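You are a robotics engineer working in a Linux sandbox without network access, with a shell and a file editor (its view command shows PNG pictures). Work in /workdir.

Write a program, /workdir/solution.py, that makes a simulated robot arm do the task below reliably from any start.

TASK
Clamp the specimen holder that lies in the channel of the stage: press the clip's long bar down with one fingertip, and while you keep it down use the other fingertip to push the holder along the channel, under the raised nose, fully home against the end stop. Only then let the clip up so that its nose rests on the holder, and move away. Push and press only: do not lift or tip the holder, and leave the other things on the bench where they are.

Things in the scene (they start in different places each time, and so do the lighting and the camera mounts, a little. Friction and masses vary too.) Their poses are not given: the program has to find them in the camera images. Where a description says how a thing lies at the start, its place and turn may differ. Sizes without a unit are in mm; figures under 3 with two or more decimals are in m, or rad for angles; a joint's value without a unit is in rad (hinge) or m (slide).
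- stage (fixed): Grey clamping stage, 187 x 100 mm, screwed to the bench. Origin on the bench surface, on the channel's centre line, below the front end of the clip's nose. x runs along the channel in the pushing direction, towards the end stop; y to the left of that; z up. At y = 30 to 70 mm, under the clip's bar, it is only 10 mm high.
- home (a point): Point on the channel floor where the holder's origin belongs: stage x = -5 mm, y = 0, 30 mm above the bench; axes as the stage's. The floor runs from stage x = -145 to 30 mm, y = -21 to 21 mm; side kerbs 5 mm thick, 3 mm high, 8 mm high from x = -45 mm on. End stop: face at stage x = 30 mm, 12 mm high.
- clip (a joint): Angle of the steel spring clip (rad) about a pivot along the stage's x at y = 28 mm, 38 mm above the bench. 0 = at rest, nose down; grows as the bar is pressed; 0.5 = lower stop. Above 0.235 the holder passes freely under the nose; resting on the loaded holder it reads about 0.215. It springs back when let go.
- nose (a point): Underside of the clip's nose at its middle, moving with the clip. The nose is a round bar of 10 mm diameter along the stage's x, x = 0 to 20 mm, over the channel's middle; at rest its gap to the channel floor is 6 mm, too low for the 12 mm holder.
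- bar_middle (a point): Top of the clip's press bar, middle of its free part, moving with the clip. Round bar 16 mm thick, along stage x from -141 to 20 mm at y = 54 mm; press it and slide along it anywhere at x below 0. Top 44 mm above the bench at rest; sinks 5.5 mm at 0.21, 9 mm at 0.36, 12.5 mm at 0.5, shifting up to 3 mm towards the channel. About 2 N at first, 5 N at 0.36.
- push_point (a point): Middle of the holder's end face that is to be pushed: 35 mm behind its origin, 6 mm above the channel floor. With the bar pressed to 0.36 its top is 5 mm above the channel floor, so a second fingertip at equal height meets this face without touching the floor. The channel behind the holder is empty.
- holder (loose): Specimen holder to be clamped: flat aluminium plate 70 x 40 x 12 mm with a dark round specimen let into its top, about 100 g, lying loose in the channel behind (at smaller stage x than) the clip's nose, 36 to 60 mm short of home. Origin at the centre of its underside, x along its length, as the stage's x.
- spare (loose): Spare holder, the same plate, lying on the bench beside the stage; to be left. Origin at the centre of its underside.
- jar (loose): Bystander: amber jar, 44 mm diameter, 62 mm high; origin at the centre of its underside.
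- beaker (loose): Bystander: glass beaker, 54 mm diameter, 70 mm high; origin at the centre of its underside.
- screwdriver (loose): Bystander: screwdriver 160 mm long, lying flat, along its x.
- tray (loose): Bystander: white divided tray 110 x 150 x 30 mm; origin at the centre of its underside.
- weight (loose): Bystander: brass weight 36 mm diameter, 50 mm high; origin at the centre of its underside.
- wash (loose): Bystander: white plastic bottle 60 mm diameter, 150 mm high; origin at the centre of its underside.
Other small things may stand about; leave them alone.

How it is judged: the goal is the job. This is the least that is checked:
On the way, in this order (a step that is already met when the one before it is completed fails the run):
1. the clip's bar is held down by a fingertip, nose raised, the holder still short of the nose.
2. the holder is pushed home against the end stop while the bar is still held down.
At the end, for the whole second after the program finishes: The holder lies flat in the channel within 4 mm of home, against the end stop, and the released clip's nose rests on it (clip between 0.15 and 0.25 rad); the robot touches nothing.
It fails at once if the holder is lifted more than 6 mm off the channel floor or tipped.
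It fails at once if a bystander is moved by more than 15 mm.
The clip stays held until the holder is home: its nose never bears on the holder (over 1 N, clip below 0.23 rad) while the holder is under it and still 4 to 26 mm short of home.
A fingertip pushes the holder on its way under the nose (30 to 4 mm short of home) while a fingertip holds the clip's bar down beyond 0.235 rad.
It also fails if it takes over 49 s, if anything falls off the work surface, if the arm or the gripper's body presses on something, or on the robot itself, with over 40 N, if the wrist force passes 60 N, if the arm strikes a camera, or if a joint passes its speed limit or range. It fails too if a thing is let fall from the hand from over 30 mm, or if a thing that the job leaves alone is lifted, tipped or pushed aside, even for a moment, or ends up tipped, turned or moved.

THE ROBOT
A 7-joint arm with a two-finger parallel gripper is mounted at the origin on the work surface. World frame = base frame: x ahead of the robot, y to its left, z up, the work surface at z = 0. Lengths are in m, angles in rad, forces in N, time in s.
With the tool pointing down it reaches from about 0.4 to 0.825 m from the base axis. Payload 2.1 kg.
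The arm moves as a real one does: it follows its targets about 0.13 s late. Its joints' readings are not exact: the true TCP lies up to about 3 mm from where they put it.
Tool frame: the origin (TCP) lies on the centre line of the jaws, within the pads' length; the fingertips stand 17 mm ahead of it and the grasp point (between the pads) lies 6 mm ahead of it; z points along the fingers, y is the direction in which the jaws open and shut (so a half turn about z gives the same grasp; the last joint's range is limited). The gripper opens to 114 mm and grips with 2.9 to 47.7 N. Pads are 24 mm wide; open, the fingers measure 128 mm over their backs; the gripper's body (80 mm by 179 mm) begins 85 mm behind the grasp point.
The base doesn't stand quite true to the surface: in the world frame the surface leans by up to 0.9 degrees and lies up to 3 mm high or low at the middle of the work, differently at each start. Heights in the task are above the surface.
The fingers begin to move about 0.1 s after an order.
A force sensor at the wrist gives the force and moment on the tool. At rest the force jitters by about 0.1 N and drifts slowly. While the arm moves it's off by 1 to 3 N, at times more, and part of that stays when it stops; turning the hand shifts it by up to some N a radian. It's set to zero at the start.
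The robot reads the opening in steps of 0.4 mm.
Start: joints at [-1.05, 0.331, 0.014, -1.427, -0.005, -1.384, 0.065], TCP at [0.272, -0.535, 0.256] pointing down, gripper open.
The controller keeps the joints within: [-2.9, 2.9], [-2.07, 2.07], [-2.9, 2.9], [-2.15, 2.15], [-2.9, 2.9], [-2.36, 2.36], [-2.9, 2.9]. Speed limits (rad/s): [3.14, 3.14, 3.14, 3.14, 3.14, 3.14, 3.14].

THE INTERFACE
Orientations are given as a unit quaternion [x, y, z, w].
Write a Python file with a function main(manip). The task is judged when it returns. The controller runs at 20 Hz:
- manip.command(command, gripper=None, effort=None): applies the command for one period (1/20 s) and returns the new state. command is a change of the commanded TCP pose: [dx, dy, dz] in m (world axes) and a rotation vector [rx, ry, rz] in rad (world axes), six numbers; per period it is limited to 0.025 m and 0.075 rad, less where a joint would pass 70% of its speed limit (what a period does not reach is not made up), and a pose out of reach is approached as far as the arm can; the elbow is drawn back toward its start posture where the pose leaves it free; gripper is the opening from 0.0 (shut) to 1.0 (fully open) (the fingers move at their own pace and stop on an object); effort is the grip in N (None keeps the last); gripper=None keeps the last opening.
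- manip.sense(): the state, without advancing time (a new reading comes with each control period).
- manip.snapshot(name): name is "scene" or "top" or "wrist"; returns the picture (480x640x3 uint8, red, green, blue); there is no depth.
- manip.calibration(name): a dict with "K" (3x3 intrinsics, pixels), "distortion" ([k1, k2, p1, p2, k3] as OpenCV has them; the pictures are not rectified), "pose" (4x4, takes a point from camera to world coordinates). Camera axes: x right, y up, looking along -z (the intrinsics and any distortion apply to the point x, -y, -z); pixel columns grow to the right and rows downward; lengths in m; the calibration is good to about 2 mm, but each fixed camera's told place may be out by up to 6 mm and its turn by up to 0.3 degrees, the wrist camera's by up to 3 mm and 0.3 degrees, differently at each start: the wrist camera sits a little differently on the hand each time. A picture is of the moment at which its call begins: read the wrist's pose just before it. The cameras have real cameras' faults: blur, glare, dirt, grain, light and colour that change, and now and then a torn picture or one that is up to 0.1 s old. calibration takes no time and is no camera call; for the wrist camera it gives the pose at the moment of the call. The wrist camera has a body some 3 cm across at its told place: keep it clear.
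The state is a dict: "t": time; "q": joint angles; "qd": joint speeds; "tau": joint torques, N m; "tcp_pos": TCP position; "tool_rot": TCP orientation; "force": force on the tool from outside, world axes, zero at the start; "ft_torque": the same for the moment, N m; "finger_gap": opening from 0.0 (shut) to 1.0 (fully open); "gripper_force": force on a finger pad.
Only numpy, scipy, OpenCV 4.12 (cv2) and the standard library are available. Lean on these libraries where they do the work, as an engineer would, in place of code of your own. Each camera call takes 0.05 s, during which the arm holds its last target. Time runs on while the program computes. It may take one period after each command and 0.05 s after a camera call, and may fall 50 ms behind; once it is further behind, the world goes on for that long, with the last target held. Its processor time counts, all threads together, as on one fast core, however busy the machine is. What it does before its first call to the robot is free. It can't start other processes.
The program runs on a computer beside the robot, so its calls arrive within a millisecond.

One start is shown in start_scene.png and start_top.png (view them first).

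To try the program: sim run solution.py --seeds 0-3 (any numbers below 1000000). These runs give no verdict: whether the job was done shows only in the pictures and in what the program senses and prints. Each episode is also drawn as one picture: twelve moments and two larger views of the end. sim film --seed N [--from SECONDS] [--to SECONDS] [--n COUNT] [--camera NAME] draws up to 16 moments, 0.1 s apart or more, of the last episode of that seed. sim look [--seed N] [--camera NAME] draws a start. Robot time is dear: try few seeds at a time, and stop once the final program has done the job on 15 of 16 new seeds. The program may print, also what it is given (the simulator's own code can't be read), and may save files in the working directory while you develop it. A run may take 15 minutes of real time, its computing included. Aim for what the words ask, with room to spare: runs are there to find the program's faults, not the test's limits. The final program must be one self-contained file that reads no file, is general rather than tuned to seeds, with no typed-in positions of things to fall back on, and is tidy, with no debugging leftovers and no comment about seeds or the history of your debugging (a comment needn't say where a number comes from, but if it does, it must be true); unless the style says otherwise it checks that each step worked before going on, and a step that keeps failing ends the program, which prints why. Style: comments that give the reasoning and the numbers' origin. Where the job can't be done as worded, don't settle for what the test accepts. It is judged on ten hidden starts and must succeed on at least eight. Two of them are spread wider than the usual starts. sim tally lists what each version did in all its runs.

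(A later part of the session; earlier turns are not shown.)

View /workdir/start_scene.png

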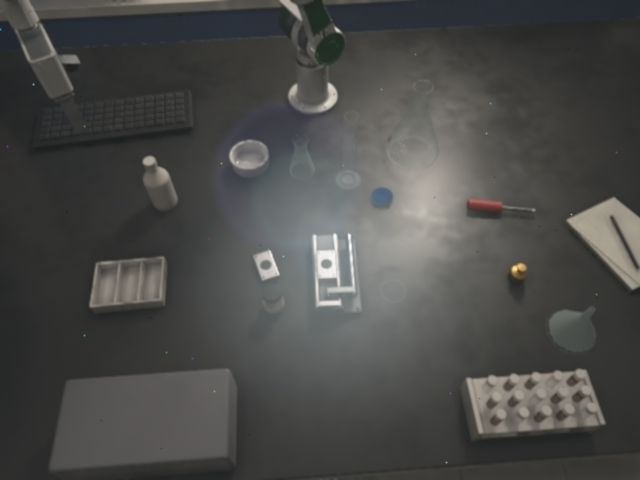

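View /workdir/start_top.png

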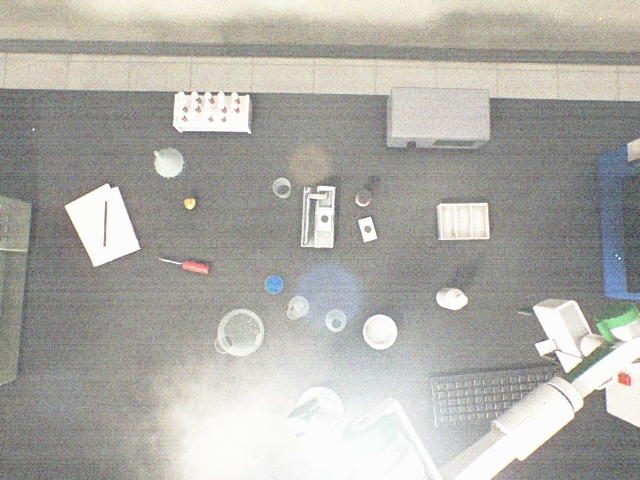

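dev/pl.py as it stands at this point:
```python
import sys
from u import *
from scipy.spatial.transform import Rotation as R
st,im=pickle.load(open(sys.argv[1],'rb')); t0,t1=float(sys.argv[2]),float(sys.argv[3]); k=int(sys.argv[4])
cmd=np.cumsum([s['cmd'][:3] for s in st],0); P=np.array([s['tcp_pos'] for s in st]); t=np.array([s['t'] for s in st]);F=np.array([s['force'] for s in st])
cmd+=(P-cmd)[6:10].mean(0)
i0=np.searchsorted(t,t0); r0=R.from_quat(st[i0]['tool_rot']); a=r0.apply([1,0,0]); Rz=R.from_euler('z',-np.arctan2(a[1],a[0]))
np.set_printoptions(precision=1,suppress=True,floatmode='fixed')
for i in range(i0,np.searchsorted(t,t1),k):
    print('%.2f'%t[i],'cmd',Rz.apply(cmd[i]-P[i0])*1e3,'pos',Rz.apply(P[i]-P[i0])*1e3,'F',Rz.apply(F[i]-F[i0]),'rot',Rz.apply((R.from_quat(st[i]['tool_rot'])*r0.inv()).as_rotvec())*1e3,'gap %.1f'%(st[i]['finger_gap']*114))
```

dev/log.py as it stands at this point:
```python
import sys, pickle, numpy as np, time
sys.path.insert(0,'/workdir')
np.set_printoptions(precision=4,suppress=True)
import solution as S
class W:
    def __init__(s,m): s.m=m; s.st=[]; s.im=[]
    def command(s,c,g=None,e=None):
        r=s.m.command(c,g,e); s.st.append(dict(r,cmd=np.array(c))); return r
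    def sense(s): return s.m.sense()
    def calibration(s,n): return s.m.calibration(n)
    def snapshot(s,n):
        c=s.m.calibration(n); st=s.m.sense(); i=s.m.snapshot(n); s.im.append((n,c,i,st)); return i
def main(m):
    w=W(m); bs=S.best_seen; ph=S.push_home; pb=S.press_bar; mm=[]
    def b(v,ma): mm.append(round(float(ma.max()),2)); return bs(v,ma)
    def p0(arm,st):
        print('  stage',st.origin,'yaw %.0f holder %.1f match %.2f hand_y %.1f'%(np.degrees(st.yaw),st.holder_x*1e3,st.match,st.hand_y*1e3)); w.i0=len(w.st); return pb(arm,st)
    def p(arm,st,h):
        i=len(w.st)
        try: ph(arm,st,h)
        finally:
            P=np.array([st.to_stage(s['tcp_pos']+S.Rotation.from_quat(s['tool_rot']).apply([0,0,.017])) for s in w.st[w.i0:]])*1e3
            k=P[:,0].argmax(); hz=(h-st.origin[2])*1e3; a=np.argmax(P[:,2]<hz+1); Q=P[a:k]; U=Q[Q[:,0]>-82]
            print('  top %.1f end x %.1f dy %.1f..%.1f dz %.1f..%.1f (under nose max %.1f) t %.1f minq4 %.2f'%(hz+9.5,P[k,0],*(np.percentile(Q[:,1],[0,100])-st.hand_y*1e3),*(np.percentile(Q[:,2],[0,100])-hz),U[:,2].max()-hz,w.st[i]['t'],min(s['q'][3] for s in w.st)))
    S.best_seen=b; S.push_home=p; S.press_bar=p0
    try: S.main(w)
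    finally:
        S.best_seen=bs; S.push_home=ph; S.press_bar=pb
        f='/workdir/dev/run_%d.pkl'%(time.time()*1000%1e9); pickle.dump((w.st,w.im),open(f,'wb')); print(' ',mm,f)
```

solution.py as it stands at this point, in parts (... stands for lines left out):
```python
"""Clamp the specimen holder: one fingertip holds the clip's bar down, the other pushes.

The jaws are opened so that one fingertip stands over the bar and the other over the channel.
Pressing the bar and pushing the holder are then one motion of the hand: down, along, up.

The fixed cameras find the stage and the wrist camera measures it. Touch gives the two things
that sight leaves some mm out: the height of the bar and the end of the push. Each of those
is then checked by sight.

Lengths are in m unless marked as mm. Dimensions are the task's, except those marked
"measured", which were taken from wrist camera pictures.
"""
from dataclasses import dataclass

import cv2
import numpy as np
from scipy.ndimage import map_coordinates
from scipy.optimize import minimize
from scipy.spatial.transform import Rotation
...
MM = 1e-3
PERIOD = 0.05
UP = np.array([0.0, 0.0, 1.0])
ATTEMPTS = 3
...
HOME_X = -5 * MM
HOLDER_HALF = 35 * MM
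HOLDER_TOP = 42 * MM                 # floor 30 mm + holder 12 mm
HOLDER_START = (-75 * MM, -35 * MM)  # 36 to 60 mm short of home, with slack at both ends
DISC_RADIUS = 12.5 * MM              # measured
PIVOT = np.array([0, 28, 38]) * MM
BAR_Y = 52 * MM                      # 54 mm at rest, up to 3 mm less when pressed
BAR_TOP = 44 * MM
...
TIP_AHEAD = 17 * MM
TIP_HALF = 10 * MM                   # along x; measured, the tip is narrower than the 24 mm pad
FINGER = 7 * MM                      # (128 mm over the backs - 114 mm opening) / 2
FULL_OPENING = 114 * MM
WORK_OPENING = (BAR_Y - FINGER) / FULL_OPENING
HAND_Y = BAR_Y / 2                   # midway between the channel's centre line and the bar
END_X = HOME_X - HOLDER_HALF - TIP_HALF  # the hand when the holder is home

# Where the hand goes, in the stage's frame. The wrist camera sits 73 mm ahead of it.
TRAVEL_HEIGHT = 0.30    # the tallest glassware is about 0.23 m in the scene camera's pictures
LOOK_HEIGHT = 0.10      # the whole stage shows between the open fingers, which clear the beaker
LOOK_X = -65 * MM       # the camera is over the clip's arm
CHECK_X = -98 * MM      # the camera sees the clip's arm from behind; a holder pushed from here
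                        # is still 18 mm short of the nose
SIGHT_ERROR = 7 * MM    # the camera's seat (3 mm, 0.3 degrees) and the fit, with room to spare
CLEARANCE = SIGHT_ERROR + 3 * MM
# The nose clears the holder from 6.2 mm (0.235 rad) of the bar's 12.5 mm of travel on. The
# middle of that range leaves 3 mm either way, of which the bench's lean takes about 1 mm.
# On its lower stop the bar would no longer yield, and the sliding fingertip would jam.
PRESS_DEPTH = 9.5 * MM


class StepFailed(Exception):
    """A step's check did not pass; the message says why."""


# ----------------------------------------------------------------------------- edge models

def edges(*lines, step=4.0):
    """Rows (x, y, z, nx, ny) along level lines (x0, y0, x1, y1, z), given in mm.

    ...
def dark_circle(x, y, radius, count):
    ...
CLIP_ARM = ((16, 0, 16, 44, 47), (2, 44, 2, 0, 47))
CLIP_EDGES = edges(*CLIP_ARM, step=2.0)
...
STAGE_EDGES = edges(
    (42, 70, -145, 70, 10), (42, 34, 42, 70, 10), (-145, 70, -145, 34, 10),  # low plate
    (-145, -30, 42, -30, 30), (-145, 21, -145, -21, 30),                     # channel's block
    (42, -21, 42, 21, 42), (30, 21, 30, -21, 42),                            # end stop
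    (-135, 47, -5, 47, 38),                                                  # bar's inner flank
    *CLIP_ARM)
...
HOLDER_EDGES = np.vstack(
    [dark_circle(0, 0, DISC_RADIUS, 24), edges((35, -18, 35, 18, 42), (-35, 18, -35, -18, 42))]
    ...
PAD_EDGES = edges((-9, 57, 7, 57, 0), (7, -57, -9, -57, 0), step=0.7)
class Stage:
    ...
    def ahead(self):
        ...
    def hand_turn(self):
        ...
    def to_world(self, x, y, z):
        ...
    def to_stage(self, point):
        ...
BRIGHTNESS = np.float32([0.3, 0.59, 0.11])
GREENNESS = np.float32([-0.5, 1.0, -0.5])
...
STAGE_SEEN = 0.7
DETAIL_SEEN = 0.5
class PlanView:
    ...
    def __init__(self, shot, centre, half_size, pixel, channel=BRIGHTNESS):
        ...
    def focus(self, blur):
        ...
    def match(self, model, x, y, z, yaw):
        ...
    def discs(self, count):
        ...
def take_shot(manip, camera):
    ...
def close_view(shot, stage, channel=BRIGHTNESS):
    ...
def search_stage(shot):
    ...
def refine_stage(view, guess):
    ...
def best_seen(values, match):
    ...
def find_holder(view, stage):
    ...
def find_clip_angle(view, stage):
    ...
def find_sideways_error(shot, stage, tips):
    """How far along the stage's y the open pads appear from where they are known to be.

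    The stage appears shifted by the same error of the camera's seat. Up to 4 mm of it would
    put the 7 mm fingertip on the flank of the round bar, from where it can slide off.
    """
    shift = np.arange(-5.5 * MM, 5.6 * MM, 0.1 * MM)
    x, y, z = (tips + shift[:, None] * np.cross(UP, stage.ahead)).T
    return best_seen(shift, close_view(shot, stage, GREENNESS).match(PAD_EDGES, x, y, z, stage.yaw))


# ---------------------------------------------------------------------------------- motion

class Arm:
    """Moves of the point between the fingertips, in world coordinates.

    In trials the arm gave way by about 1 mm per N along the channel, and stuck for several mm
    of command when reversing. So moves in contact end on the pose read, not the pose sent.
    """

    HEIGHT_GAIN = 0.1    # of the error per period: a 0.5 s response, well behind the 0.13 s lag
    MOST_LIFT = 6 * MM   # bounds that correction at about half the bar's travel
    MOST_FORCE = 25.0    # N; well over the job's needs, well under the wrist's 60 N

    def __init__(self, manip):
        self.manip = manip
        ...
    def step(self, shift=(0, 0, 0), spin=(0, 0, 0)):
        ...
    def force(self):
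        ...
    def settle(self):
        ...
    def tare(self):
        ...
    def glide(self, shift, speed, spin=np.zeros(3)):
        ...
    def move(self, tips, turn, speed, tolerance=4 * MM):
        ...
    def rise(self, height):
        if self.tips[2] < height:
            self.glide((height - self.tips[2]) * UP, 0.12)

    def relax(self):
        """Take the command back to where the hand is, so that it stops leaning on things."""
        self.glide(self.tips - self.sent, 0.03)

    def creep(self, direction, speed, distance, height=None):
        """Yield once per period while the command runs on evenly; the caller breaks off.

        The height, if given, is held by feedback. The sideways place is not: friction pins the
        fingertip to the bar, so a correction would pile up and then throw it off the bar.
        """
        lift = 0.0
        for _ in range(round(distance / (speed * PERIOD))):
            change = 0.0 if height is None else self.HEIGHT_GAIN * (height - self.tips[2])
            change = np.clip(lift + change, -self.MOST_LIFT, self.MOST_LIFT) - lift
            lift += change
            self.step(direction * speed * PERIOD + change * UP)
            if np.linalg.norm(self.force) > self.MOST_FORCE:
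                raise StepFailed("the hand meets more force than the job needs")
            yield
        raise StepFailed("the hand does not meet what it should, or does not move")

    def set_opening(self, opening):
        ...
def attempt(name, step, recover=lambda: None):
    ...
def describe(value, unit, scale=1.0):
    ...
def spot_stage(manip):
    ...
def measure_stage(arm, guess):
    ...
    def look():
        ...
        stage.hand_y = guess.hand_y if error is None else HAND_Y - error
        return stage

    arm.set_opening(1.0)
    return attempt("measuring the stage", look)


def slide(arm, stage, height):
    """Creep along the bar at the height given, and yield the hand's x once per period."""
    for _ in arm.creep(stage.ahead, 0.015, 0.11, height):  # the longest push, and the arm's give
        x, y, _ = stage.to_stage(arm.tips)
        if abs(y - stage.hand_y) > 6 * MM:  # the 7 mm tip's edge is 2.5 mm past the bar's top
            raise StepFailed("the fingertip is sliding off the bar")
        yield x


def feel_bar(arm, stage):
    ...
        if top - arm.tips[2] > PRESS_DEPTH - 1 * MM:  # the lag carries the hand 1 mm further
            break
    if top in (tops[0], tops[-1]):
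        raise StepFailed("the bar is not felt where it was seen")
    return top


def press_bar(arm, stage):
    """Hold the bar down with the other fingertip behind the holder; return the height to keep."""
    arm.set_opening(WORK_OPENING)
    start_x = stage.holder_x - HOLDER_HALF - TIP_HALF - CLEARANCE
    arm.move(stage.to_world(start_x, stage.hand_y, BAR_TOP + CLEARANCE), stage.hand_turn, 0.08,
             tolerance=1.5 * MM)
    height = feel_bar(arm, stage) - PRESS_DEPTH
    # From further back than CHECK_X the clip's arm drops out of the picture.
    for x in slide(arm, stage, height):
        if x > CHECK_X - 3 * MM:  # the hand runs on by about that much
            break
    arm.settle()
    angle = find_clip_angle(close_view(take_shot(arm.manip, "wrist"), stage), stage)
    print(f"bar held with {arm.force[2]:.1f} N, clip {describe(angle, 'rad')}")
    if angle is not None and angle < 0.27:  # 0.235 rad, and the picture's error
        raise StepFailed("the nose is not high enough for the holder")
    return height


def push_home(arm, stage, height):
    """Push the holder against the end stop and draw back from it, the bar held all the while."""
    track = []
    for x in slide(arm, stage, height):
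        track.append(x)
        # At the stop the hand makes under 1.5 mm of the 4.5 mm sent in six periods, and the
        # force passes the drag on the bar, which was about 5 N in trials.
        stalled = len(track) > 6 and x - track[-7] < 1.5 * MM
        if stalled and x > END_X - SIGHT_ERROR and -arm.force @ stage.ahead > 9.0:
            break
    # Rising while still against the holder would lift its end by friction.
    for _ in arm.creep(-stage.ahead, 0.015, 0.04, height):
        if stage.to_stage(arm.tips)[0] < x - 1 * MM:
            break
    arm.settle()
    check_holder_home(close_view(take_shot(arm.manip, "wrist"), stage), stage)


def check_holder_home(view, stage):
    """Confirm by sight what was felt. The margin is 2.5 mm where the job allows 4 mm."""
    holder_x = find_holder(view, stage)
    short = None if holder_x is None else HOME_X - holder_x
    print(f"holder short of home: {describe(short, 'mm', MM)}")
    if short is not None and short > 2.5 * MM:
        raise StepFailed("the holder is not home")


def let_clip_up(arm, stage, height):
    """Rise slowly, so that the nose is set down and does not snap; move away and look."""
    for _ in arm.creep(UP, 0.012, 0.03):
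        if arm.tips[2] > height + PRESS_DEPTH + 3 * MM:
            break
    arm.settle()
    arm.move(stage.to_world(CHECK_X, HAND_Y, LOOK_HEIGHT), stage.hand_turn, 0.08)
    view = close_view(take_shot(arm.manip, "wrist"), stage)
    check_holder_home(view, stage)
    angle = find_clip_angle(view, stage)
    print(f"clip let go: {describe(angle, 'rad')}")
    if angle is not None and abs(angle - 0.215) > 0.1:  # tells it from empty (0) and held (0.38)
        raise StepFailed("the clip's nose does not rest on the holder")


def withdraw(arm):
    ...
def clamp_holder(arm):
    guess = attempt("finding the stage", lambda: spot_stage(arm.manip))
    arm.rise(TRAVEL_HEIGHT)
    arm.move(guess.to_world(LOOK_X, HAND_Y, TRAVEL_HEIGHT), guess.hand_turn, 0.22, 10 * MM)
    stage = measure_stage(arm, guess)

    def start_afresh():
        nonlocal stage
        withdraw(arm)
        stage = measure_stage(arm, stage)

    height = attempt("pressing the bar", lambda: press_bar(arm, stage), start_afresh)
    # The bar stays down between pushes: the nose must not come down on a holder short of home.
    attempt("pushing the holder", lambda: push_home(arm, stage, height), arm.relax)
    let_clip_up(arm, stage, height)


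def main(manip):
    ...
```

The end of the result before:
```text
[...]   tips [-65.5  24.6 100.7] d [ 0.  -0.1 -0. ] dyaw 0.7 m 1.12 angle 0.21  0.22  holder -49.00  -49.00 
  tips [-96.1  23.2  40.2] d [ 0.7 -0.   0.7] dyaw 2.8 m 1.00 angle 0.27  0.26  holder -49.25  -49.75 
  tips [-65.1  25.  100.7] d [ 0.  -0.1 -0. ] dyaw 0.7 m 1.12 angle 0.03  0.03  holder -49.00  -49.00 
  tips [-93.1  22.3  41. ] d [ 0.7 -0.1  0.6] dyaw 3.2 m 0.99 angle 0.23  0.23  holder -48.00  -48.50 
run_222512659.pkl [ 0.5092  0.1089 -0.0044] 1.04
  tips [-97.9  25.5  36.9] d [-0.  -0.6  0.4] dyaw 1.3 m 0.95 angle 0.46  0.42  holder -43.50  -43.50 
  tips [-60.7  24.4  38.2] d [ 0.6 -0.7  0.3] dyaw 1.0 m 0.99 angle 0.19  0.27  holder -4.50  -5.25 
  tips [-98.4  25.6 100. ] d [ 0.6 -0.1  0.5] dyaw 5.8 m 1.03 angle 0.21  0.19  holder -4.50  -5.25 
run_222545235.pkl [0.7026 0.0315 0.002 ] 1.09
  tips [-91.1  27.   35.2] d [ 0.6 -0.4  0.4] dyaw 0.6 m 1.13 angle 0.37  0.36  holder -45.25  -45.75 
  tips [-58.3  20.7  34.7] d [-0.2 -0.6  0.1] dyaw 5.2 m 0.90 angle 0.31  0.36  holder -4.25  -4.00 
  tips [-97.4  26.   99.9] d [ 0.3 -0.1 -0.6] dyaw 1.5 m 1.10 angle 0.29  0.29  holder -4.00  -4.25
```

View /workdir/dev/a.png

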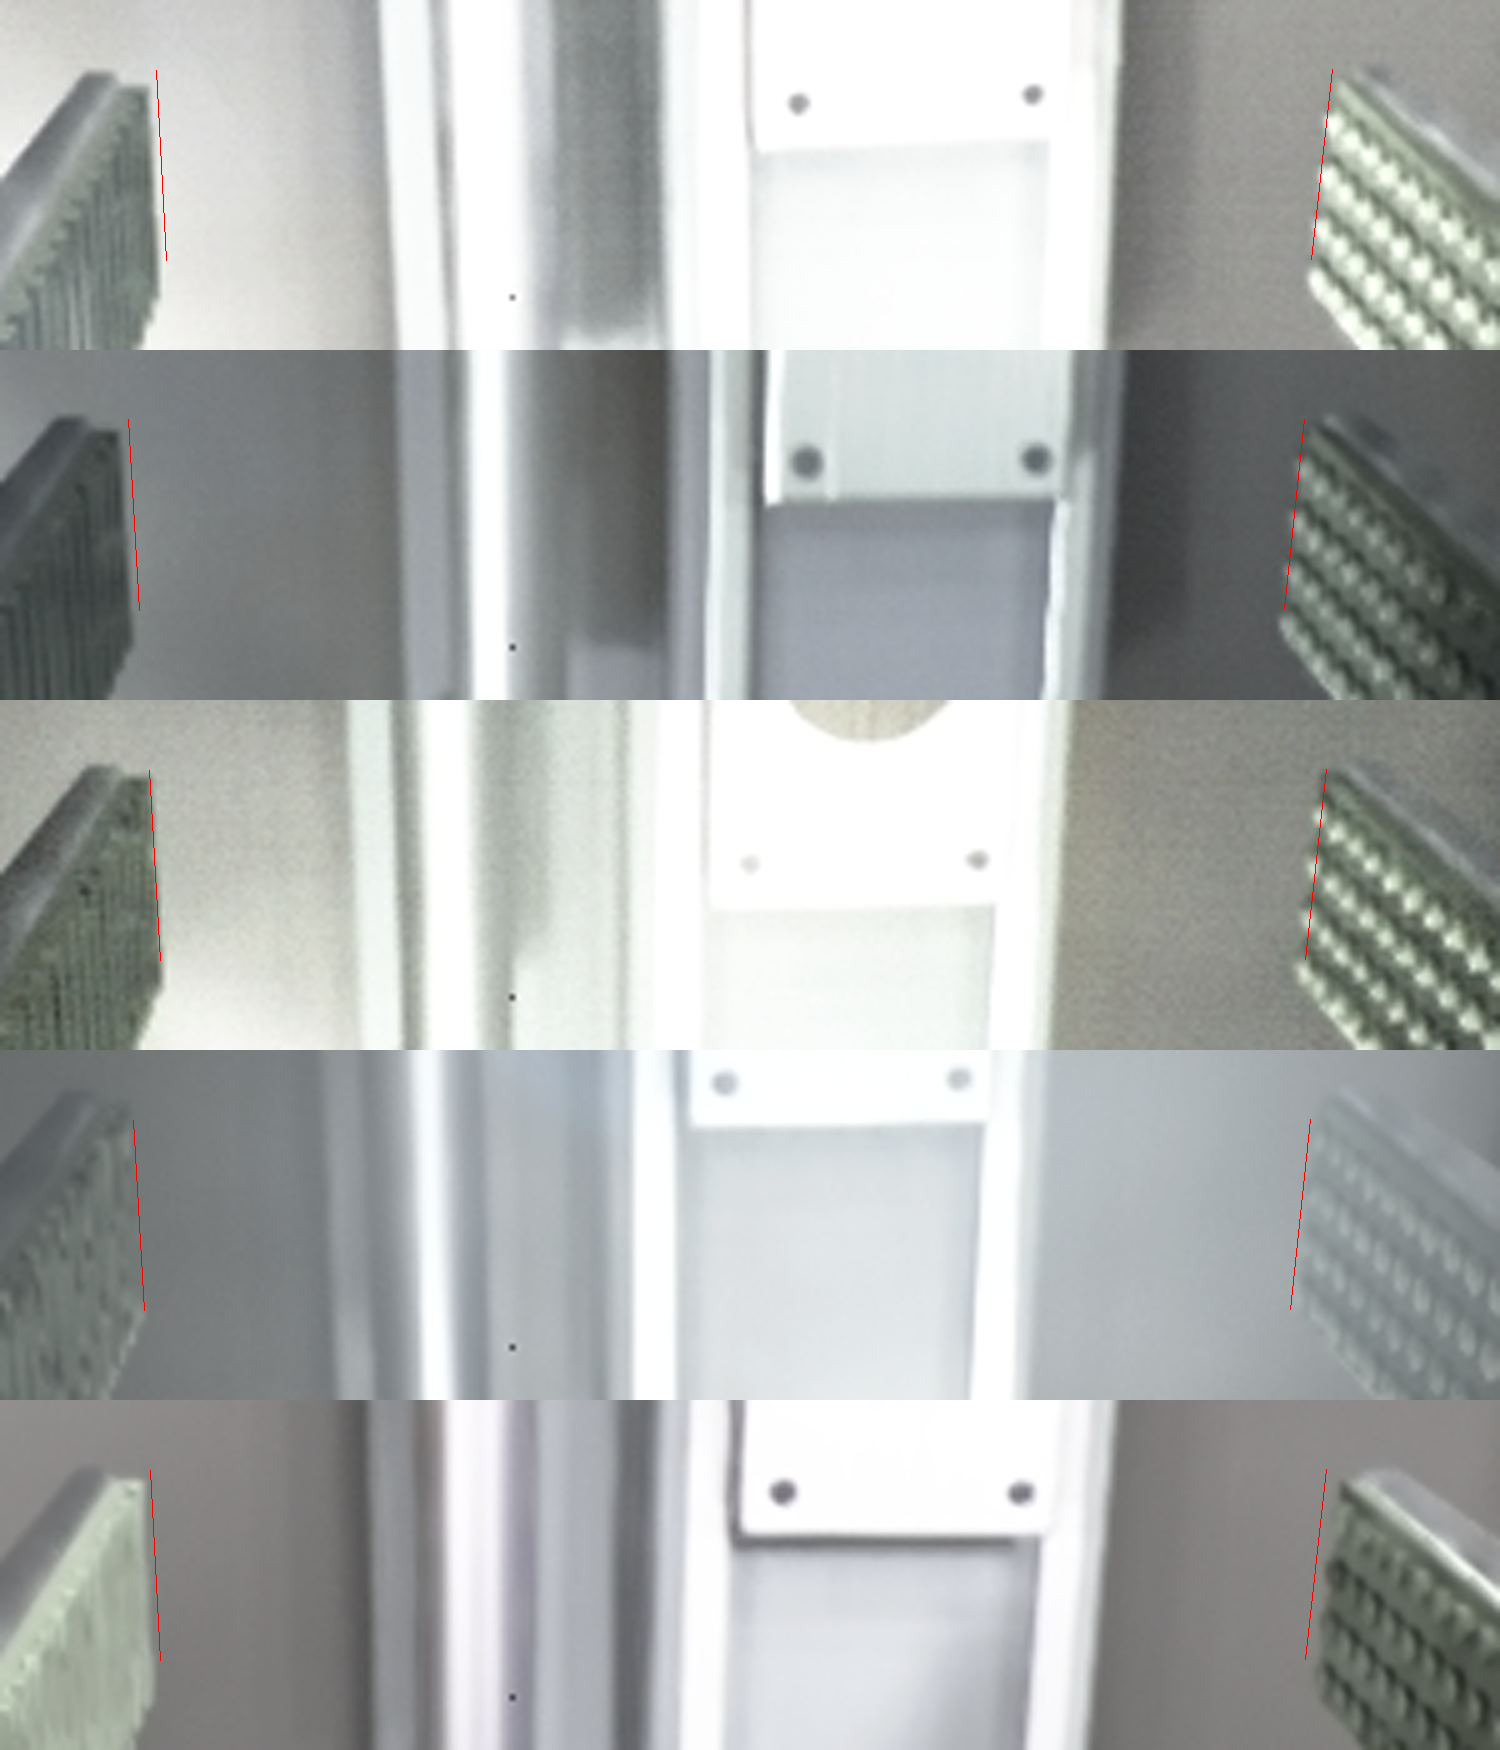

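```bash
cd /workdir; python3 - <<'E'
s=open('solution.py').read()
def rep(a,b):
    global s
    assert s.count(a)==1,a
    s=s.replace(a,b)
def between(a,b,new):
    global s
    i=s.index(a); j=s.index(b,i); s=s[:i]+new+s[j:]
rep('''the height of the bar and the end of the push. Each of those
is then checked by sight.''','''the height of the bar and the end of the push. The holder is
checked by sight before the clip is let up, and again afterwards.''')
between('CHECK_X = -98','\n\nclass StepFailed','''CHECK_X = -98 * MM      # the camera sees the clip's arm from behind, so its slant shows
SIGHT_ERROR = 9 * MM    # twice the worst gap between sight and touch in trials
RUN_UP = 9 * MM         # behind the holder: the hand gets sliding before it meets the holder
# The nose clears the holder from 6.2 mm (0.235 rad) of the bar's 12.5 mm of travel on; in
# trials the arm's readings put the lower stop at 13 to 14 mm. The middle leaves 3 mm either
# way, of which the bench's lean takes about 1 mm. On its stop the bar would no longer yield,
# and the sliding fingertip would jam.
PRESS_DEPTH = 10 * MM
''')
between('    HEIGHT_GAIN =','    MOST_FORCE','''    # Steering in contact is proportional, smoothed well below the pace of the 0.13 s lag. It
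    # must not integrate: while friction pins the fingertip a correction would pile up, and
    # then throw the fingertip off the round bar.
    STEER_GAIN = 3.0
    STEER_TIME = 1.25    # s
    MOST_STEER = 5 * MM
''')
between('    def creep(','            if np.linalg.norm(self.force)','''    def creep(self, direction, speed, distance, through=None):
        """Yield once per period while the command runs on evenly; the caller breaks off.

        Given a point, the hand is steered to stay on the line through it.
        """
        steer = np.zeros(3)
        for _ in range(round(distance / (speed * PERIOD))):
            error = np.zeros(3) if through is None else through - self.tips
            error -= (error @ direction) * direction
            change = (self.STEER_GAIN * error - steer) * PERIOD / self.STEER_TIME
            change = np.clip(steer + change, -self.MOST_STEER, self.MOST_STEER) - steer
            steer += change
            self.step(direction * speed * PERIOD + change)
''')
between('def slide(','def check_holder_home','''def press_bar(arm, stage):
    """Press the bar, the other fingertip going down behind the holder; return the hand's line.

    The spring gives 2 N at first and 5 N at 9 mm. The sensor's offset in motion can be as
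    large as that first step, so the whole curve is fitted, with a free offset, as it comes in.
    """
    arm.set_opening(WORK_OPENING)
    start_x = stage.holder_x - HOLDER_HALF - TIP_HALF - RUN_UP
    hover = stage.to_world(start_x, stage.hand_y, BAR_TOP + SIGHT_ERROR + 3 * MM)
    arm.move(hover, stage.hand_turn, 0.08, tolerance=1.5 * MM)

    tops = stage.origin[2] + BAR_TOP + np.linspace(-SIGHT_ERROR, SIGHT_ERROR, 91)
    heights, forces = [], []
    for _ in arm.creep(-UP, 0.008, 2 * (SIGHT_ERROR + PRESS_DEPTH)):
        heights.append(arm.tips[2])
        forces.append(arm.force[2])
        depth = tops[:, None] - heights
        spring = np.where(depth > 0, 2 + depth / (3 * MM), 0)
        top = tops[np.var(forces - spring, axis=1).argmin()]
        # The lag, and then the drag of sliding, take the hand about 2 mm further down.
        if top - arm.tips[2] > PRESS_DEPTH - 2 * MM:
            break
    arm.settle()

    # Between 2 and 9 N it is the spring that is felt, and neither thin air nor the stage.
    held = np.median(forces[-5:]) - np.median(forces[:5])
    if top in (tops[0], tops[-1]) or not 2.0 < held < 9.0:
        raise StepFailed(f"the bar's spring is not felt where the bar was seen ({held:.1f} N)")
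    print(f"bar held down with {held:.1f} N")
    return np.r_[hover[:2], top - PRESS_DEPTH]


def push_home(arm, stage, line):
    """Push the holder against the end stop and ease off it, the bar held all the while."""
    track = []
    for _ in arm.creep(stage.ahead, 0.015, 0.11, line):  # the longest push, and the arm's give
        x, aside, above = stage.to_stage(arm.tips) - stage.to_stage(line) * [0, 1, 1]
        # Any further and the 7 mm tip is on the bar's flank, or the nose grazes the holder.
        if abs(aside) > 6 * MM or above > 3.3 * MM:
            raise StepFailed("the fingertip is losing the bar")
        # At the stop the hand makes under 1.5 mm of the 4.5 mm sent in six periods, and the
        # force passes the drag on the bar, which was about 5 N in trials.
        track.append(x)
        stalled = len(track) > 6 and x - track[-7] < 1.5 * MM
        if stalled and x > END_X - SIGHT_ERROR and -arm.force @ stage.ahead > 9.0:
            break
    # Rising while still leaning on the holder would lift its end by friction.
    for _ in arm.creep(-stage.ahead, 0.015, 0.04, line):
        if arm.force @ stage.ahead > 0 or stage.to_stage(arm.tips)[0] < x - 1 * MM:
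            break
    arm.settle()
    check_holder_home(close_view(take_shot(arm.manip, "wrist"), stage), stage)


''')
between('def let_clip_up','    arm.settle()','''def let_clip_up(arm, stage, line):
    """Rise slowly, so that the nose is set down and does not snap; move away and look.

    The hand rises backwards, away from the holder's end face.
    """
    for _ in arm.creep((UP - stage.ahead) / np.sqrt(2), 0.015, 0.04):
        if arm.tips[2] > line[2] + PRESS_DEPTH + 2 * MM:
            break
''')
rep('''    if angle is not None and abs(angle - 0.215) > 0.1:  # tells it from empty (0) and held (0.38)
''','''    # This gauge is good to about 0.1 rad: enough to tell the loaded clip from the empty one.
    if angle is not None and not 0.1 < angle < 0.35:
''')
rep("height = attempt(\"pressing","line = attempt(\"pressing")
rep("push_home(arm, stage, height), arm","push_home(arm, stage, line), arm")
rep("    let_clip_up(arm, stage, height)","    let_clip_up(arm, stage, line)")
open('solution.py','w').write(s)
s=open('dev/log.py').read()
s=s.replace("hz=(h-st.origin[2])*1e3","hz=(h[2]-st.origin[2])*1e3").replace("hz+9.5","hz+10").replace("k=P[:,0].argmax();","k=i-w.i0+int(np.argmax([s['cmd'][:3]@st.ahead<0 for s in w.st[i:]]));").replace("a=np.argmax(P[:,2]<hz+1)","a=i-w.i0")
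open('dev/log.py','w').write(s)
E
for s in 35 1 44 52; do sim run dev/log.py --seeds $s; done
```

```text
seed 35: ran (21.99 s, 0.54 s of it while the program computed)
  peaks (forces smoothed over 0.04 s; joint_speed as a share of its limit): {'wrist_N': 14.34, 'joint_speed': 0.17}
  printed:
      stage [ 0.5219 -0.1132 -0.0052] yaw 18 holder -61.7 match 1.10 hand_y 26.0
    bar held down with 3.7 N
    holder short of home: -0.25 mm
      top 48.6 end x -48.5 dy -3.1..2.5 dz -1.2..1.6 (under nose max 0.8) t 11.5 minq4 -2.11
    holder short of home: -0.50 mm
    clip let go: 0.22 rad
    done: the holder is clamped
      [1.3, 0.64, 0.95, 0.92, 1.36] /workdir/dev/run_222724117.pkl
seed 35 drawn, picture: /workdir/pics/film_12_35.png
1 run
seed 1: ran (24.07 s, 0.53 s of it while the program computed)
  peaks (forces smoothed over 0.04 s; joint_speed as a share of its limit): {'wrist_N': 13.55, 'joint_speed': 0.16}
  printed:
      stage [ 0.6184  0.0265 -0.0038] yaw 19 holder -56.5 match 1.13 hand_y 23.8
    bar held down with 4.6 N
    holder short of home: -0.00 mm
      top 46.6 end x -49.4 dy -1.1..0.2 dz -1.5..0.8 (under nose max -0.4) t 12.9 minq4 -1.92
    holder short of home: -0.25 mm
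    clip let go: 0.26 rad
    done: the holder is clamped
      [1.35, 0.9, 1.02, 0.95, 1.39] /workdir/dev/run_222754230.pkl
seed 1 drawn, picture: /workdir/pics/film_13_1.png
1 run
seed 44: ran (23.52 s, 0.47 s of it while the program computed)
  peaks (forces smoothed over 0.04 s; joint_speed as a share of its limit): {'wrist_N': 14.32, 'joint_speed': 0.2}
  printed:
      stage [ 0.6034 -0.1552 -0.0007] yaw 19 holder -60.7 match 1.10 hand_y 24.5
    bar held down with 4.6 N
    holder short of home: -0.50 mm
      top 43.6 end x -50.1 dy -2.8..2.5 dz -0.7..1.3 (under nose max 0.7) t 12.8 minq4 -1.89
    holder short of home: -0.25 mm
    clip let go: 0.25 rad
    done: the holder is clamped
      [1.4, 0.99, 1.11, 1.13, 1.57] /workdir/dev/run_222787177.pkl
seed 44 drawn, picture: /workdir/pics/film_14_44.png
1 run
seed 52: ran (21.57 s, 0.53 s of it while the program computed)
  peaks (forces smoothed over 0.04 s; joint_speed as a share of its limit): {'wrist_N': 15.02, 'joint_speed': 0.16}
  printed:
      stage [ 0.5524 -0.0307 -0.0058] yaw -19 holder -51.0 match 1.24 hand_y 24.9
    bar held down with 4.0 N
    holder short of home: -0.50 mm
      top 48.6 end x -48.2 dy -0.7..0.6 dz -0.7..0.8 (under nose max 0.8) t 11.9 minq4 -2.03
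    holder short of home: -0.25 mm
    clip let go: 0.18 rad
    done: the holder is clamped
      [1.43, 0.95, 1.09, 1.09, 1.27] /workdir/dev/run_222812226.pkl
seed 52 drawn, picture: /workdir/pics/film_15_52.png
1 run
```

```bash
cd /workdir/dev; python3 pl.py run_222724117.pkl 11.2 20.5 2; python3 pl.py run_222787177.pkl 12.6 19 3; cd ..; sim film --seed 35 --from 10 --to 20.5 --n 12 --camera wrist
```

```text
11.24 cmd [ 2.7  2.2 -3.9] pos [0.0 0.0 0.0] F [0.0 0.0 0.0] rot [0.0 0.0 0.0] gap 44.9
11.34 cmd [ 2.7  2.2 -3.9] pos [ 0.0 -0.1 -0.1] F [-0.0 -0.2  0.4] rot [-0.2 -0.1 -0.3] gap 44.9
11.44 cmd [ 2.7  2.2 -3.9] pos [ 0.0 -0.1 -0.1] F [ 0.0 -0.1  0.1] rot [-0.2 -0.2 -0.2] gap 44.9
11.54 cmd [ 3.5  2.2 -4.0] pos [ 0.0 -0.1 -0.2] F [ 0.2 -0.2  0.1] rot [-0.2 -0.2 -0.1] gap 44.9
11.64 cmd [ 5.0  2.3 -4.2] pos [ 0.0 -0.2 -0.6] F [ 0.0 -1.2  0.2] rot [-0.6  0.6  0.4] gap 44.9
11.74 cmd [ 6.5  2.4 -4.3] pos [ 0.1 -0.2 -1.2] F [-1.1 -1.9  0.7] rot [-0.6  2.3  0.6] gap 44.9
11.84 cmd [ 8.0  2.4 -4.2] pos [ 0.1 -0.3 -1.6] F [-1.6 -1.4  0.8] rot [ 0.6  4.5 -0.8] gap 44.9
11.94 cmd [ 9.5  2.5 -4.0] pos [ 0.2 -0.4 -1.9] F [-2.6 -1.1  0.9] rot [ 1.8  6.7 -2.3] gap 44.9
12.04 cmd [11.0  2.6 -3.8] pos [ 0.3 -0.4 -2.0] F [-3.3 -1.3  0.9] rot [ 2.4  9.3 -2.3] gap 44.9
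12.14 cmd [12.5  2.7 -3.6] pos [ 0.3 -0.4 -2.1] F [-4.2 -0.5  1.0] rot [ 3.4 11.2 -4.4] gap 44.9
12.24 cmd [14.0  2.8 -3.4] pos [ 0.2 -0.5 -2.2] F [-4.9  0.1  0.7] rot [ 4.4 13.4 -6.1] gap 44.9
12.34 cmd [15.5  2.9 -3.2] pos [ 2.1 -1.0 -1.9] F [-4.0 -0.7  0.3] rot [ 3.3 12.0 -7.2] gap 44.9
12.44 cmd [17.0  3.1 -3.1] pos [ 4.8 -1.6 -1.1] F [-4.3 -0.7  0.3] rot [ 1.9  9.5 -8.7] gap 44.9
12.54 cmd [18.5  3.5 -3.2] pos [ 8.3 -2.3 -0.1] F [-3.9 -1.5  0.5] rot [-1.9  7.3 -5.0] gap 44.9
12.64 cmd [20.0  4.0 -3.5] pos [11.5 -2.4  0.4] F [-4.5 -3.5 -0.2] rot [-4.6  5.7 -1.2] gap 44.9
12.74 cmd [21.5  4.4 -3.9] pos [14.8 -1.5  0.5] F [-3.6 -4.0  1.0] rot [-4.6  2.5 -1.1] gap 44.9
12.84 cmd [23.0  4.6 -4.3] pos [17.5 -0.4  0.3] F [-3.9 -3.9  0.8] rot [-3.7  0.6 -1.0] gap 44.9
12.94 cmd [24.5  4.5 -4.5] pos [20.0  1.1 -0.1] F [-2.8 -4.1  0.5] rot [-2.0 -0.7 -0.8] gap 44.9
13.04 cmd [26.0  4.0 -4.7] pos [21.8  2.0 -0.6] F [-3.3 -3.1  0.3] rot [-0.8 -0.4  0.5] gap 44.9
13.14 cmd [27.5  3.4 -4.7] pos [22.9  2.3 -1.1] F [-3.9 -2.3  0.2] rot [0.4 0.6 0.8] gap 44.9
13.24 cmd [29.0  2.8 -4.6] pos [23.9  2.4 -1.4] F [-4.0 -1.4  0.3] rot [1.7 1.8 0.8] gap 44.9
13.34 cmd [30.5  2.2 -4.5] pos [25.5  2.4 -1.5] F [-4.9 -1.1 -0.1] rot [ 3.0  1.4 -0.1] gap 44.9
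13.44 cmd [32.0  1.7 -4.3] pos [27.8  2.4 -1.3] F [-3.5 -1.0 -0.6] rot [ 5.2 -1.2 -3.2] gap 44.9
13.54 cmd [33.5  1.2 -4.3] pos [29.5  2.2 -1.3] F [-3.8 -0.7 -0.6] rot [ 4.9 -0.3 -0.7] gap 44.9
13.64 cmd [35.0  0.8 -4.2] pos [32.5  2.2 -1.0] F [-4.1 -0.5  0.0] rot [ 3.5 -1.2  4.0] gap 44.9
13.74 cmd [36.5  0.4 -4.2] pos [33.7  2.0 -0.9] F [-4.1 -0.2  0.0] rot [ 3.9 -0.3  4.1] gap 44.9
13.84 cmd [38.0  0.1 -4.2] pos [35.1  1.6 -0.9] F [-4.0  0.1 -0.0] rot [ 3.5 -0.1  4.7] gap 44.9
13.94 cmd [39.5 -0.1 -4.2] pos [36.5  1.1 -0.9] F [-3.6  0.3 -0.6] rot [2.9 0.1 4.8] gap 44.9
14.04 cmd [41.0 -0.1 -4.3] pos [38.2  0.5 -0.7] F [-3.9  0.2 -0.1] rot [ 2.0 -0.7  5.1] gap 44.9
14.14 cmd [42.5  0.0 -4.3] pos [39.2 -0.0 -0.7] F [-3.4  0.4 -0.5] rot [ 2.0 -0.2  3.6] gap 44.9
14.24 cmd [44.0  0.3 -4.4] pos [40.5 -0.6 -0.7] F [-3.5  0.1 -0.3] rot [ 1.0 -0.5  3.0] gap 44.9
14.34 cmd [45.5  0.6 -4.4] pos [41.6 -1.1 -0.6] F [-3.6  0.2 -0.2] rot [ 0.4 -0.1  2.2] gap 44.9
14.44 cmd [47.0  1.1 -4.5] pos [42.8 -1.5 -0.6] F [-4.5 -0.7 -0.0] rot [-0.3 -0.1  1.2] gap 44.9
14.54 cmd [48.5  1.5 -4.6] pos [43.8 -1.9 -0.6] F [-4.3 -0.2  0.1] rot [-0.4 -0.2 -1.0] gap 44.9
14.64 cmd [50.0  2.1 -4.6] pos [44.6 -2.2 -0.7] F [-3.7 -0.4  0.3] rot [-0.5 -0.0 -3.4] gap 44.9
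14.74 cmd [51.5  2.7 -4.7] pos [45.6 -2.4 -0.7] F [-4.1 -1.1  0.4] rot [-1.9  0.8 -2.9] gap 44.9
14.84 cmd [53.0  3.3 -4.7] pos [46.4 -2.6 -0.6] F [-4.4 -1.3  0.2] rot [-2.8  1.3 -4.3] gap 44.9
14.94 cmd [54.5  3.9 -4.7] pos [47.2 -2.8 -0.6] F [-4.3 -1.1  0.7] rot [-3.4  2.0 -6.0] gap 44.9
15.04 cmd [56.0  4.4 -4.8] pos [49.3 -2.7 -0.5] F [-4.5 -3.5  0.9] rot [-6.6  2.3 -0.9] gap 44.9
15.14 cmd [57.5  4.9 -4.9] pos [51.9 -2.0 -0.3] F [-4.4 -3.6  0.5] rot [-6.6  0.2 -1.0] gap 44.9
15.24 cmd [59.0  5.2 -5.0] pos [53.7 -1.3 -0.3] F [-4.2 -3.2  0.5] rot [-6.4 -0.2 -1.0] gap 44.9
15.34 cmd [60.5  5.3 -5.1] pos [55.4 -0.7 -0.4] F [-4.1 -2.9  0.9] rot [-5.9 -0.5 -1.0] gap 44.9
15.44 cmd [62.0  5.2 -5.1] pos [57.2  0.0 -0.6] F [-3.9 -3.9  1.2] rot [-4.9 -0.9 -1.2] gap 44.9
15.54 cmd [63.5  5.0 -5.1] pos [59.4  1.1 -0.8] F [-2.2 -2.9  0.5] rot [-3.2 -1.7 -1.2] gap 44.9
15.64 cmd [65.0  4.5 -5.1] pos [60.8  1.9 -1.0] F [-3.2 -2.9  0.2] rot [-1.7 -0.9 -0.1] gap 44.9
15.74 cmd [66.5  3.9 -5.0] pos [61.8  2.3 -1.3] F [-3.9 -2.5  0.3] rot [-0.2  0.5  0.3] gap 44.9
15.84 cmd [68.0  3.2 -4.8] pos [62.9  2.5 -1.6] F [-4.3 -1.8  0.9] rot [1.3 1.8 0.4] gap 44.9
15.94 cmd [69.5  2.6 -4.6] pos [64.4  2.6 -1.6] F [-3.5 -1.6  0.2] rot [2.6 1.8 0.1] gap 44.9
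16.04 cmd [71.0  2.0 -4.4] pos [65.8  2.6 -1.6] F [-5.1 -1.1  0.6] rot [ 4.5  2.0 -1.9] gap 44.9
16.14 cmd [72.5  1.4 -4.3] pos [66.3  2.5 -1.6] F [-6.1 -0.5  1.3] rot [ 5.8  3.9 -2.9] gap 44.9
16.24 cmd [74.0  0.9 -4.1] pos [66.4  2.4 -1.6] F [-8.1  1.1  3.0] rot [ 7.3  7.2 -3.3] gap 44.9
16.34 cmd [74.0  0.4 -4.0] pos [66.7  2.4 -1.5] F [-8.9  2.1  4.5] rot [  8.8   9.5 -12.5] gap 44.9
16.44 cmd [72.5 -0.2 -3.9] pos [66.8  2.4 -1.5] F [-9.5  1.1  4.6] rot [  9.3  10.1 -14.0] gap 44.9
16.54 cmd [71.0 -0.7 -3.8] pos [66.8  2.3 -1.5] F [-9.6  1.4  4.9] rot [  9.8   9.7 -13.4] gap 44.9
16.64 cmd [69.5 -1.1 -3.7] pos [66.8  2.3 -1.6] F [-9.2  2.0  5.7] rot [ 10.8   9.1 -12.9] gap 44.9
16.74 cmd [68.0 -1.5 -3.6] pos [66.7  2.3 -1.5] F [-8.3  2.1  3.6] rot [ 11.4   7.9 -12.4] gap 44.9
16.84 cmd [66.5 -1.9 -3.6] pos [66.7  2.3 -1.4] F [-6.8  1.4  2.1] rot [ 11.3   6.0 -11.7] gap 44.9
16.94 cmd [65.0 -2.3 -3.5] pos [66.6  2.3 -1.4] F [-5.9  0.6  0.9] rot [ 10.8   3.8 -10.7] gap 44.9
17.04 cmd [63.5 -2.6 -3.5] pos [66.6  2.3 -1.4] F [-4.8 -0.0 -0.4] rot [10.3  1.6 -9.8] gap 44.9
17.14 cmd [62.0 -2.9 -3.5] pos [66.5  2.3 -1.3] F [-3.4 -0.0 -0.9] rot [10.0 -0.8 -8.8] gap 44.9
17.24 cmd [60.5 -3.2 -3.5] pos [66.3  2.3 -0.9] F [-2.7  0.0 -1.6] rot [ 7.9 -3.5 -1.9] gap 44.9
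17.34 cmd [59.0 -3.4 -3.6] pos [65.8  1.8 -0.3] F [ 1.4  3.2 -1.4] rot [ 6.7 -7.4  4.4] gap 44.9
17.44 cmd [59.0 -3.4 -3.6] pos [64.3 -1.0  0.7] F [1.7 1.7 0.1] rot [ 1.6 -8.9  6.9] gap 44.9
17.54 cmd [59.0 -3.4 -3.6] pos [62.0 -4.6  1.1] F [ 1.9 -1.2  0.1] rot [-3.0 -8.8  5.4] gap 44.9
17.64 cmd [59.0 -3.4 -3.6] pos [60.4 -7.5  1.0] F [ 1.3 -3.9 -0.4] rot [-6.7 -9.4  2.4] gap 44.9
17.74 cmd [59.0 -3.4 -3.6] pos [58.0 -8.6  0.7] F [ 1.7 -3.4 -3.1] rot [-6.2 -6.2 -0.8] gap 44.9
17.99 cmd [57.9 -3.4 -2.5] pos [55.4 -8.8  0.4] F [ 2.0 -3.5 -3.2] rot [-3.9 -1.4 -3.2] gap 44.9
18.09 cmd [56.8 -3.4 -1.5] pos [53.5 -8.5  0.9] F [ 1.0 -2.9 -3.9] rot [-2.1  1.3 -3.6] gap 44.9
18.19 cmd [55.8 -3.4 -0.4] pos [51.8 -7.7  1.5] F [ 1.3 -3.2 -4.3] rot [-0.4  2.9 -3.8] gap 44.9
18.29 cmd [54.7 -3.4  0.7] pos [50.7 -6.7  2.4] F [ 0.7 -2.4 -4.7] rot [ 1.2  3.6 -3.3] gap 44.9
18.39 cmd [53.7 -3.4  1.7] pos [50.6 -6.1  3.7] F [ 0.8 -2.8 -4.1] rot [ 0.9  2.5 -1.7] gap 44.9
18.49 cmd [52.6 -3.4  2.8] pos [50.6 -5.1  5.0] F [ 0.8 -3.0 -4.8] rot [0.5 1.5 1.0] gap 44.9
18.59 cmd [51.5 -3.4  3.8] pos [50.1 -4.8  6.2] F [ 0.1 -2.7 -4.1] rot [0.4 0.9 1.9] gap 44.9
18.69 cmd [50.5 -3.4  4.9] pos [49.2 -4.7  7.3] F [ 0.7 -2.4 -4.3] rot [0.3 0.5 1.9] gap 44.9
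18.79 cmd [49.4 -3.4  6.0] pos [48.3 -4.6  8.4] F [ 0.0 -3.1 -4.5] rot [0.3 0.3 2.1] gap 44.9
18.89 cmd [48.4 -3.4  7.0] pos [47.4 -4.5  9.5] F [ 0.6 -2.7 -4.1] rot [0.4 0.1 2.2] gap 44.9
18.99 cmd [47.3 -3.4  8.1] pos [46.2 -4.7 10.6] F [ 0.6 -2.3 -4.4] rot [0.4 0.0 1.7] gap 44.9
19.09 cmd [46.8 -3.4  8.6] pos [45.0 -5.0 11.6] F [-0.0 -2.0 -4.2] rot [0.3 0.1 1.1] gap 44.9
19.19 cmd [46.8 -3.4  8.6] pos [44.3 -5.3 12.3] F [ 0.3 -2.7 -4.2] rot [ 0.1 -0.0  0.5] gap 44.9
19.29 cmd [46.8 -3.4  8.6] pos [44.1 -5.4 12.3] F [ 0.5 -2.4 -4.5] rot [0.1 0.1 0.2] gap 44.9
19.39 cmd [46.8 -3.4  8.6] pos [44.0 -5.5 12.3] F [ 0.3 -2.5 -4.6] rot [0.1 0.2 0.0] gap 44.9
19.49 cmd [46.4 -3.3  9.2] pos [43.9 -5.6 12.3] F [ 0.5 -2.7 -4.5] rot [ 0.1  0.2 -0.1] gap 44.9
19.59 cmd [43.8 -2.8 13.9] pos [43.4 -5.3 13.2] F [ 0.7 -2.8 -4.9] rot [0.3 0.4 0.1] gap 44.9
19.69 cmd [39.2 -1.8 22.2] pos [40.8 -5.0 17.3] F [ 0.3 -2.7 -5.4] rot [ 0.4  0.9 -0.3] gap 44.9
19.79 cmd [33.4 -0.5 32.6] pos [36.4 -4.4 25.1] F [ 1.0 -1.9 -4.6] rot [ 0.2  0.8 -1.1] gap 44.9
19.89 cmd [27.6  0.7 43.0] pos [30.9 -3.7 35.1] F [ 0.3 -1.5 -4.5] rot [-0.2  0.4 -2.0] gap 44.9
19.99 cmd [22.9  1.7 51.4] pos [25.3 -2.6 45.3] F [ 0.8 -2.8 -4.8] rot [-0.5  0.1 -2.0] gap 44.9
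20.09 cmd [20.3  2.3 56.0] pos [20.6 -1.3 53.8] F [ 0.1 -1.7 -4.8] rot [-0.2  0.5 -1.6] gap 44.9
20.19 cmd [20.0  2.3 56.6] pos [16.7  0.2 58.8] F [-0.0 -2.9 -3.2] rot [ 2.1  4.5 -1.1] gap 44.9
20.29 cmd [20.0  2.3 56.6] pos [16.3  0.4 60.1] F [ 0.4 -2.4 -4.3] rot [ 1.5  3.4 -0.5] gap 44.9
20.39 cmd [20.0  2.3 56.6] pos [16.5  0.5 60.2] F [ 0.7 -2.4 -4.5] rot [ 1.2  3.0 -0.1] gap 44.9
20.49 cmd [20.0  2.3 56.6] pos [16.6  0.5 60.3] F [ 0.6 -2.6 -4.6] rot [1.1 2.8 0.1] gap 44.9
12.62 cmd [ 2.1  1.5 -6.1] pos [0.0 0.0 0.0] F [0.0 0.0 0.0] rot [0.0 0.0 0.0] gap 44.9
12.78 cmd [ 2.1  1.5 -6.1] pos [-0.0 -0.0 -0.1] F [ 0.1 -0.2 -0.2] rot [ 0.0 -0.1 -0.8] gap 44.9
12.93 cmd [ 4.3  1.5 -6.4] pos [-0.0 -0.0 -0.6] F [ 0.1 -0.7  0.4] rot [-0.1  0.5 -2.0] gap 44.9
13.07 cmd [ 6.6  1.4 -6.4] pos [ 0.1 -0.3 -1.5] F [-0.5  0.1  0.3] rot [ 1.8  2.7 -1.1] gap 44.9
13.22 cmd [ 8.8  1.4 -6.1] pos [ 0.2 -0.3 -1.7] F [-3.8  0.7  0.1] rot [ 3.1  7.3 -2.5] gap 44.9
13.38 cmd [11.1  1.5 -5.9] pos [ 1.6 -0.8 -1.5] F [-5.0  1.0  0.4] rot [ 3.0  7.9 -5.4] gap 44.9
13.53 cmd [13.3  1.7 -5.8] pos [ 4.8 -1.7 -0.7] F [-5.2  0.7 -0.1] rot [ 0.9  5.4 -7.0] gap 44.9
13.68 cmd [15.6  2.3 -6.0] pos [ 8.3 -2.7  0.2] F [-4.3  0.3 -0.2] rot [-2.6  3.4 -6.7] gap 44.9
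13.82 cmd [17.8  3.1 -6.5] pos [11.3 -2.9  0.3] F [-4.7 -0.9  0.5] rot [-6.0  3.3 -2.8] gap 44.9
13.97 cmd [20.1  3.8 -6.9] pos [14.7 -2.0  0.2] F [-4.8 -2.1  0.5] rot [-5.5  0.5 -4.2] gap 44.9
14.12 cmd [22.3  4.0 -7.1] pos [17.8 -0.8 -0.2] F [-4.2 -2.6 -0.2] rot [-4.7 -0.6 -4.1] gap 44.9
14.28 cmd [24.6  3.8 -7.3] pos [21.1  0.8 -0.7] F [-3.1 -1.6 -1.0] rot [-2.2 -2.3 -4.9] gap 44.9
14.43 cmd [26.8  3.0 -7.2] pos [23.3  1.9 -1.1] F [-3.8 -1.5  0.3] rot [-0.2 -0.6 -2.5] gap 44.9
14.57 cmd [29.1  2.0 -7.0] pos [24.8  2.1 -1.5] F [-4.4  0.3 -0.4] rot [ 2.0  1.4 -2.3] gap 44.9
14.72 cmd [31.3  1.1 -6.7] pos [27.3  2.0 -1.6] F [-4.1  0.7 -0.1] rot [ 3.5  0.9 -2.4] gap 44.9
14.88 cmd [33.6  0.3 -6.4] pos [30.7  1.8 -1.1] F [-5.0  1.4  0.1] rot [ 5.7 -2.1 -5.4] gap 44.9
15.03 cmd [35.8 -0.3 -6.4] pos [34.0  1.5 -0.9] F [-4.1  0.9 -0.6] rot [ 4.3 -1.8 -0.3] gap 44.9
15.18 cmd [38.1 -0.7 -6.4] pos [36.1  1.1 -0.9] F [-4.8  1.6 -0.4] rot [ 4.3 -1.2  0.4] gap 44.9
15.32 cmd [40.3 -0.9 -6.4] pos [38.1  0.4 -0.8] F [-4.2  1.5 -0.6] rot [ 3.9 -1.0 -0.1] gap 44.9
15.47 cmd [42.6 -0.9 -6.4] pos [40.5 -0.3 -0.6] F [-4.8  0.9 -1.0] rot [ 2.9 -1.6  0.3] gap 44.9
15.62 cmd [44.8 -0.6 -6.5] pos [42.1 -0.8 -0.6] F [-4.7  1.3 -0.0] rot [ 2.1 -1.0 -0.6] gap 44.9
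15.78 cmd [47.1 -0.1 -6.6] pos [44.0 -1.3 -0.5] F [-4.9  1.1 -0.2] rot [ 1.2 -1.0 -1.3] gap 44.9
15.93 cmd [49.3  0.4 -6.7] pos [45.7 -1.6 -0.5] F [-4.8  0.6  0.2] rot [ 0.4 -0.6 -2.5] gap 44.9
16.07 cmd [51.6  0.9 -6.8] pos [47.1 -1.9 -0.6] F [-4.9  0.3  0.3] rot [-0.2 -0.1 -4.5] gap 44.9
16.23 cmd [53.8  1.6 -6.9] pos [48.7 -2.2 -0.5] F [-4.6  0.6  0.1] rot [-1.1  0.2 -6.3] gap 44.9
16.38 cmd [56.1  2.2 -6.9] pos [50.2 -2.6 -0.5] F [-4.8  0.7  0.1] rot [-2.2  0.8 -7.7] gap 44.9
16.52 cmd [58.3  3.0 -7.0] pos [52.3 -3.0 -0.4] F [-5.4  0.0 -0.0] rot [-6.7  2.9 -2.1] gap 44.9
16.68 cmd [60.6  3.7 -7.2] pos [54.8 -3.0 -0.3] F [-5.2 -1.3 -0.3] rot [-7.3  1.8 -3.2] gap 44.9
16.82 cmd [62.8  4.3 -7.3] pos [57.0 -2.6 -0.2] F [-4.9 -1.4  0.4] rot [-7.6  1.3 -4.0] gap 44.9
16.98 cmd [65.1  4.7 -7.4] pos [59.4 -2.2 -0.3] F [-4.2 -1.5  0.8] rot [-7.5  0.8 -4.5] gap 44.9
17.12 cmd [67.3  4.9 -7.5] pos [62.0 -1.5 -0.4] F [-4.6 -1.1  0.8] rot [-7.1  0.2 -4.7] gap 44.9
17.27 cmd [69.6  4.9 -7.5] pos [63.8 -1.2 -0.5] F [-6.1 -0.9  1.1] rot [-6.6  1.5 -4.9] gap 44.9
17.43 cmd [71.8  4.8 -7.5] pos [64.5 -1.2 -0.6] F [-7.2 -0.4  2.7] rot [-5.5  4.5 -6.7] gap 44.9
17.57 cmd [74.1  4.7 -7.4] pos [64.6 -1.2 -0.7] F [-9.3  0.9  4.5] rot [-4.1  8.6 -8.5] gap 44.9
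17.73 cmd [71.8  5.0 -7.5] pos [64.9 -1.2 -0.7] F [-9.9  1.2  4.9] rot [ -3.6   9.7 -18.1] gap 44.9
17.88 cmd [69.6  5.2 -7.6] pos [64.9 -1.2 -0.7] F [-9.6  1.0  5.0] rot [ -3.5   9.8 -17.7] gap 44.9
18.02 cmd [67.3  5.4 -7.7] pos [64.8 -1.2 -0.8] F [-8.2  0.3  5.2] rot [ -5.1   7.1 -16.6] gap 44.9
18.18 cmd [65.1  5.6 -7.7] pos [64.8 -1.1 -0.8] F [-6.2 -1.0  3.3] rot [ -7.1   3.1 -15.7] gap 44.9
18.32 cmd [62.8  5.8 -7.7] pos [64.6 -1.1 -0.8] F [-4.3 -2.7  1.4] rot [ -8.8  -1.2 -15.0] gap 44.9
18.48 cmd [60.6  6.0 -7.8] pos [64.5 -1.0 -0.7] F [-2.3 -3.7  0.1] rot [-10.5  -5.3 -13.7] gap 44.9
18.62 cmd [58.3  6.1 -7.8] pos [64.2 -0.6 -0.6] F [ 0.4 -4.8 -0.5] rot [-11.7 -13.0  -7.0] gap 44.9
18.77 cmd [58.3  6.1 -7.8] pos [63.0 10.2 -2.6] F [ 1.9  2.4 -5.1] rot [ 7.4 -9.4  5.2] gap 44.9
18.93 cmd [58.3  6.1 -7.8] pos [58.1  9.9 -3.7] F [ 1.0 -0.8 -4.8] rot [ 9.6 -0.0 -4.1] gap 44.9
picture: /workdir/pics/part_0_35.png
```

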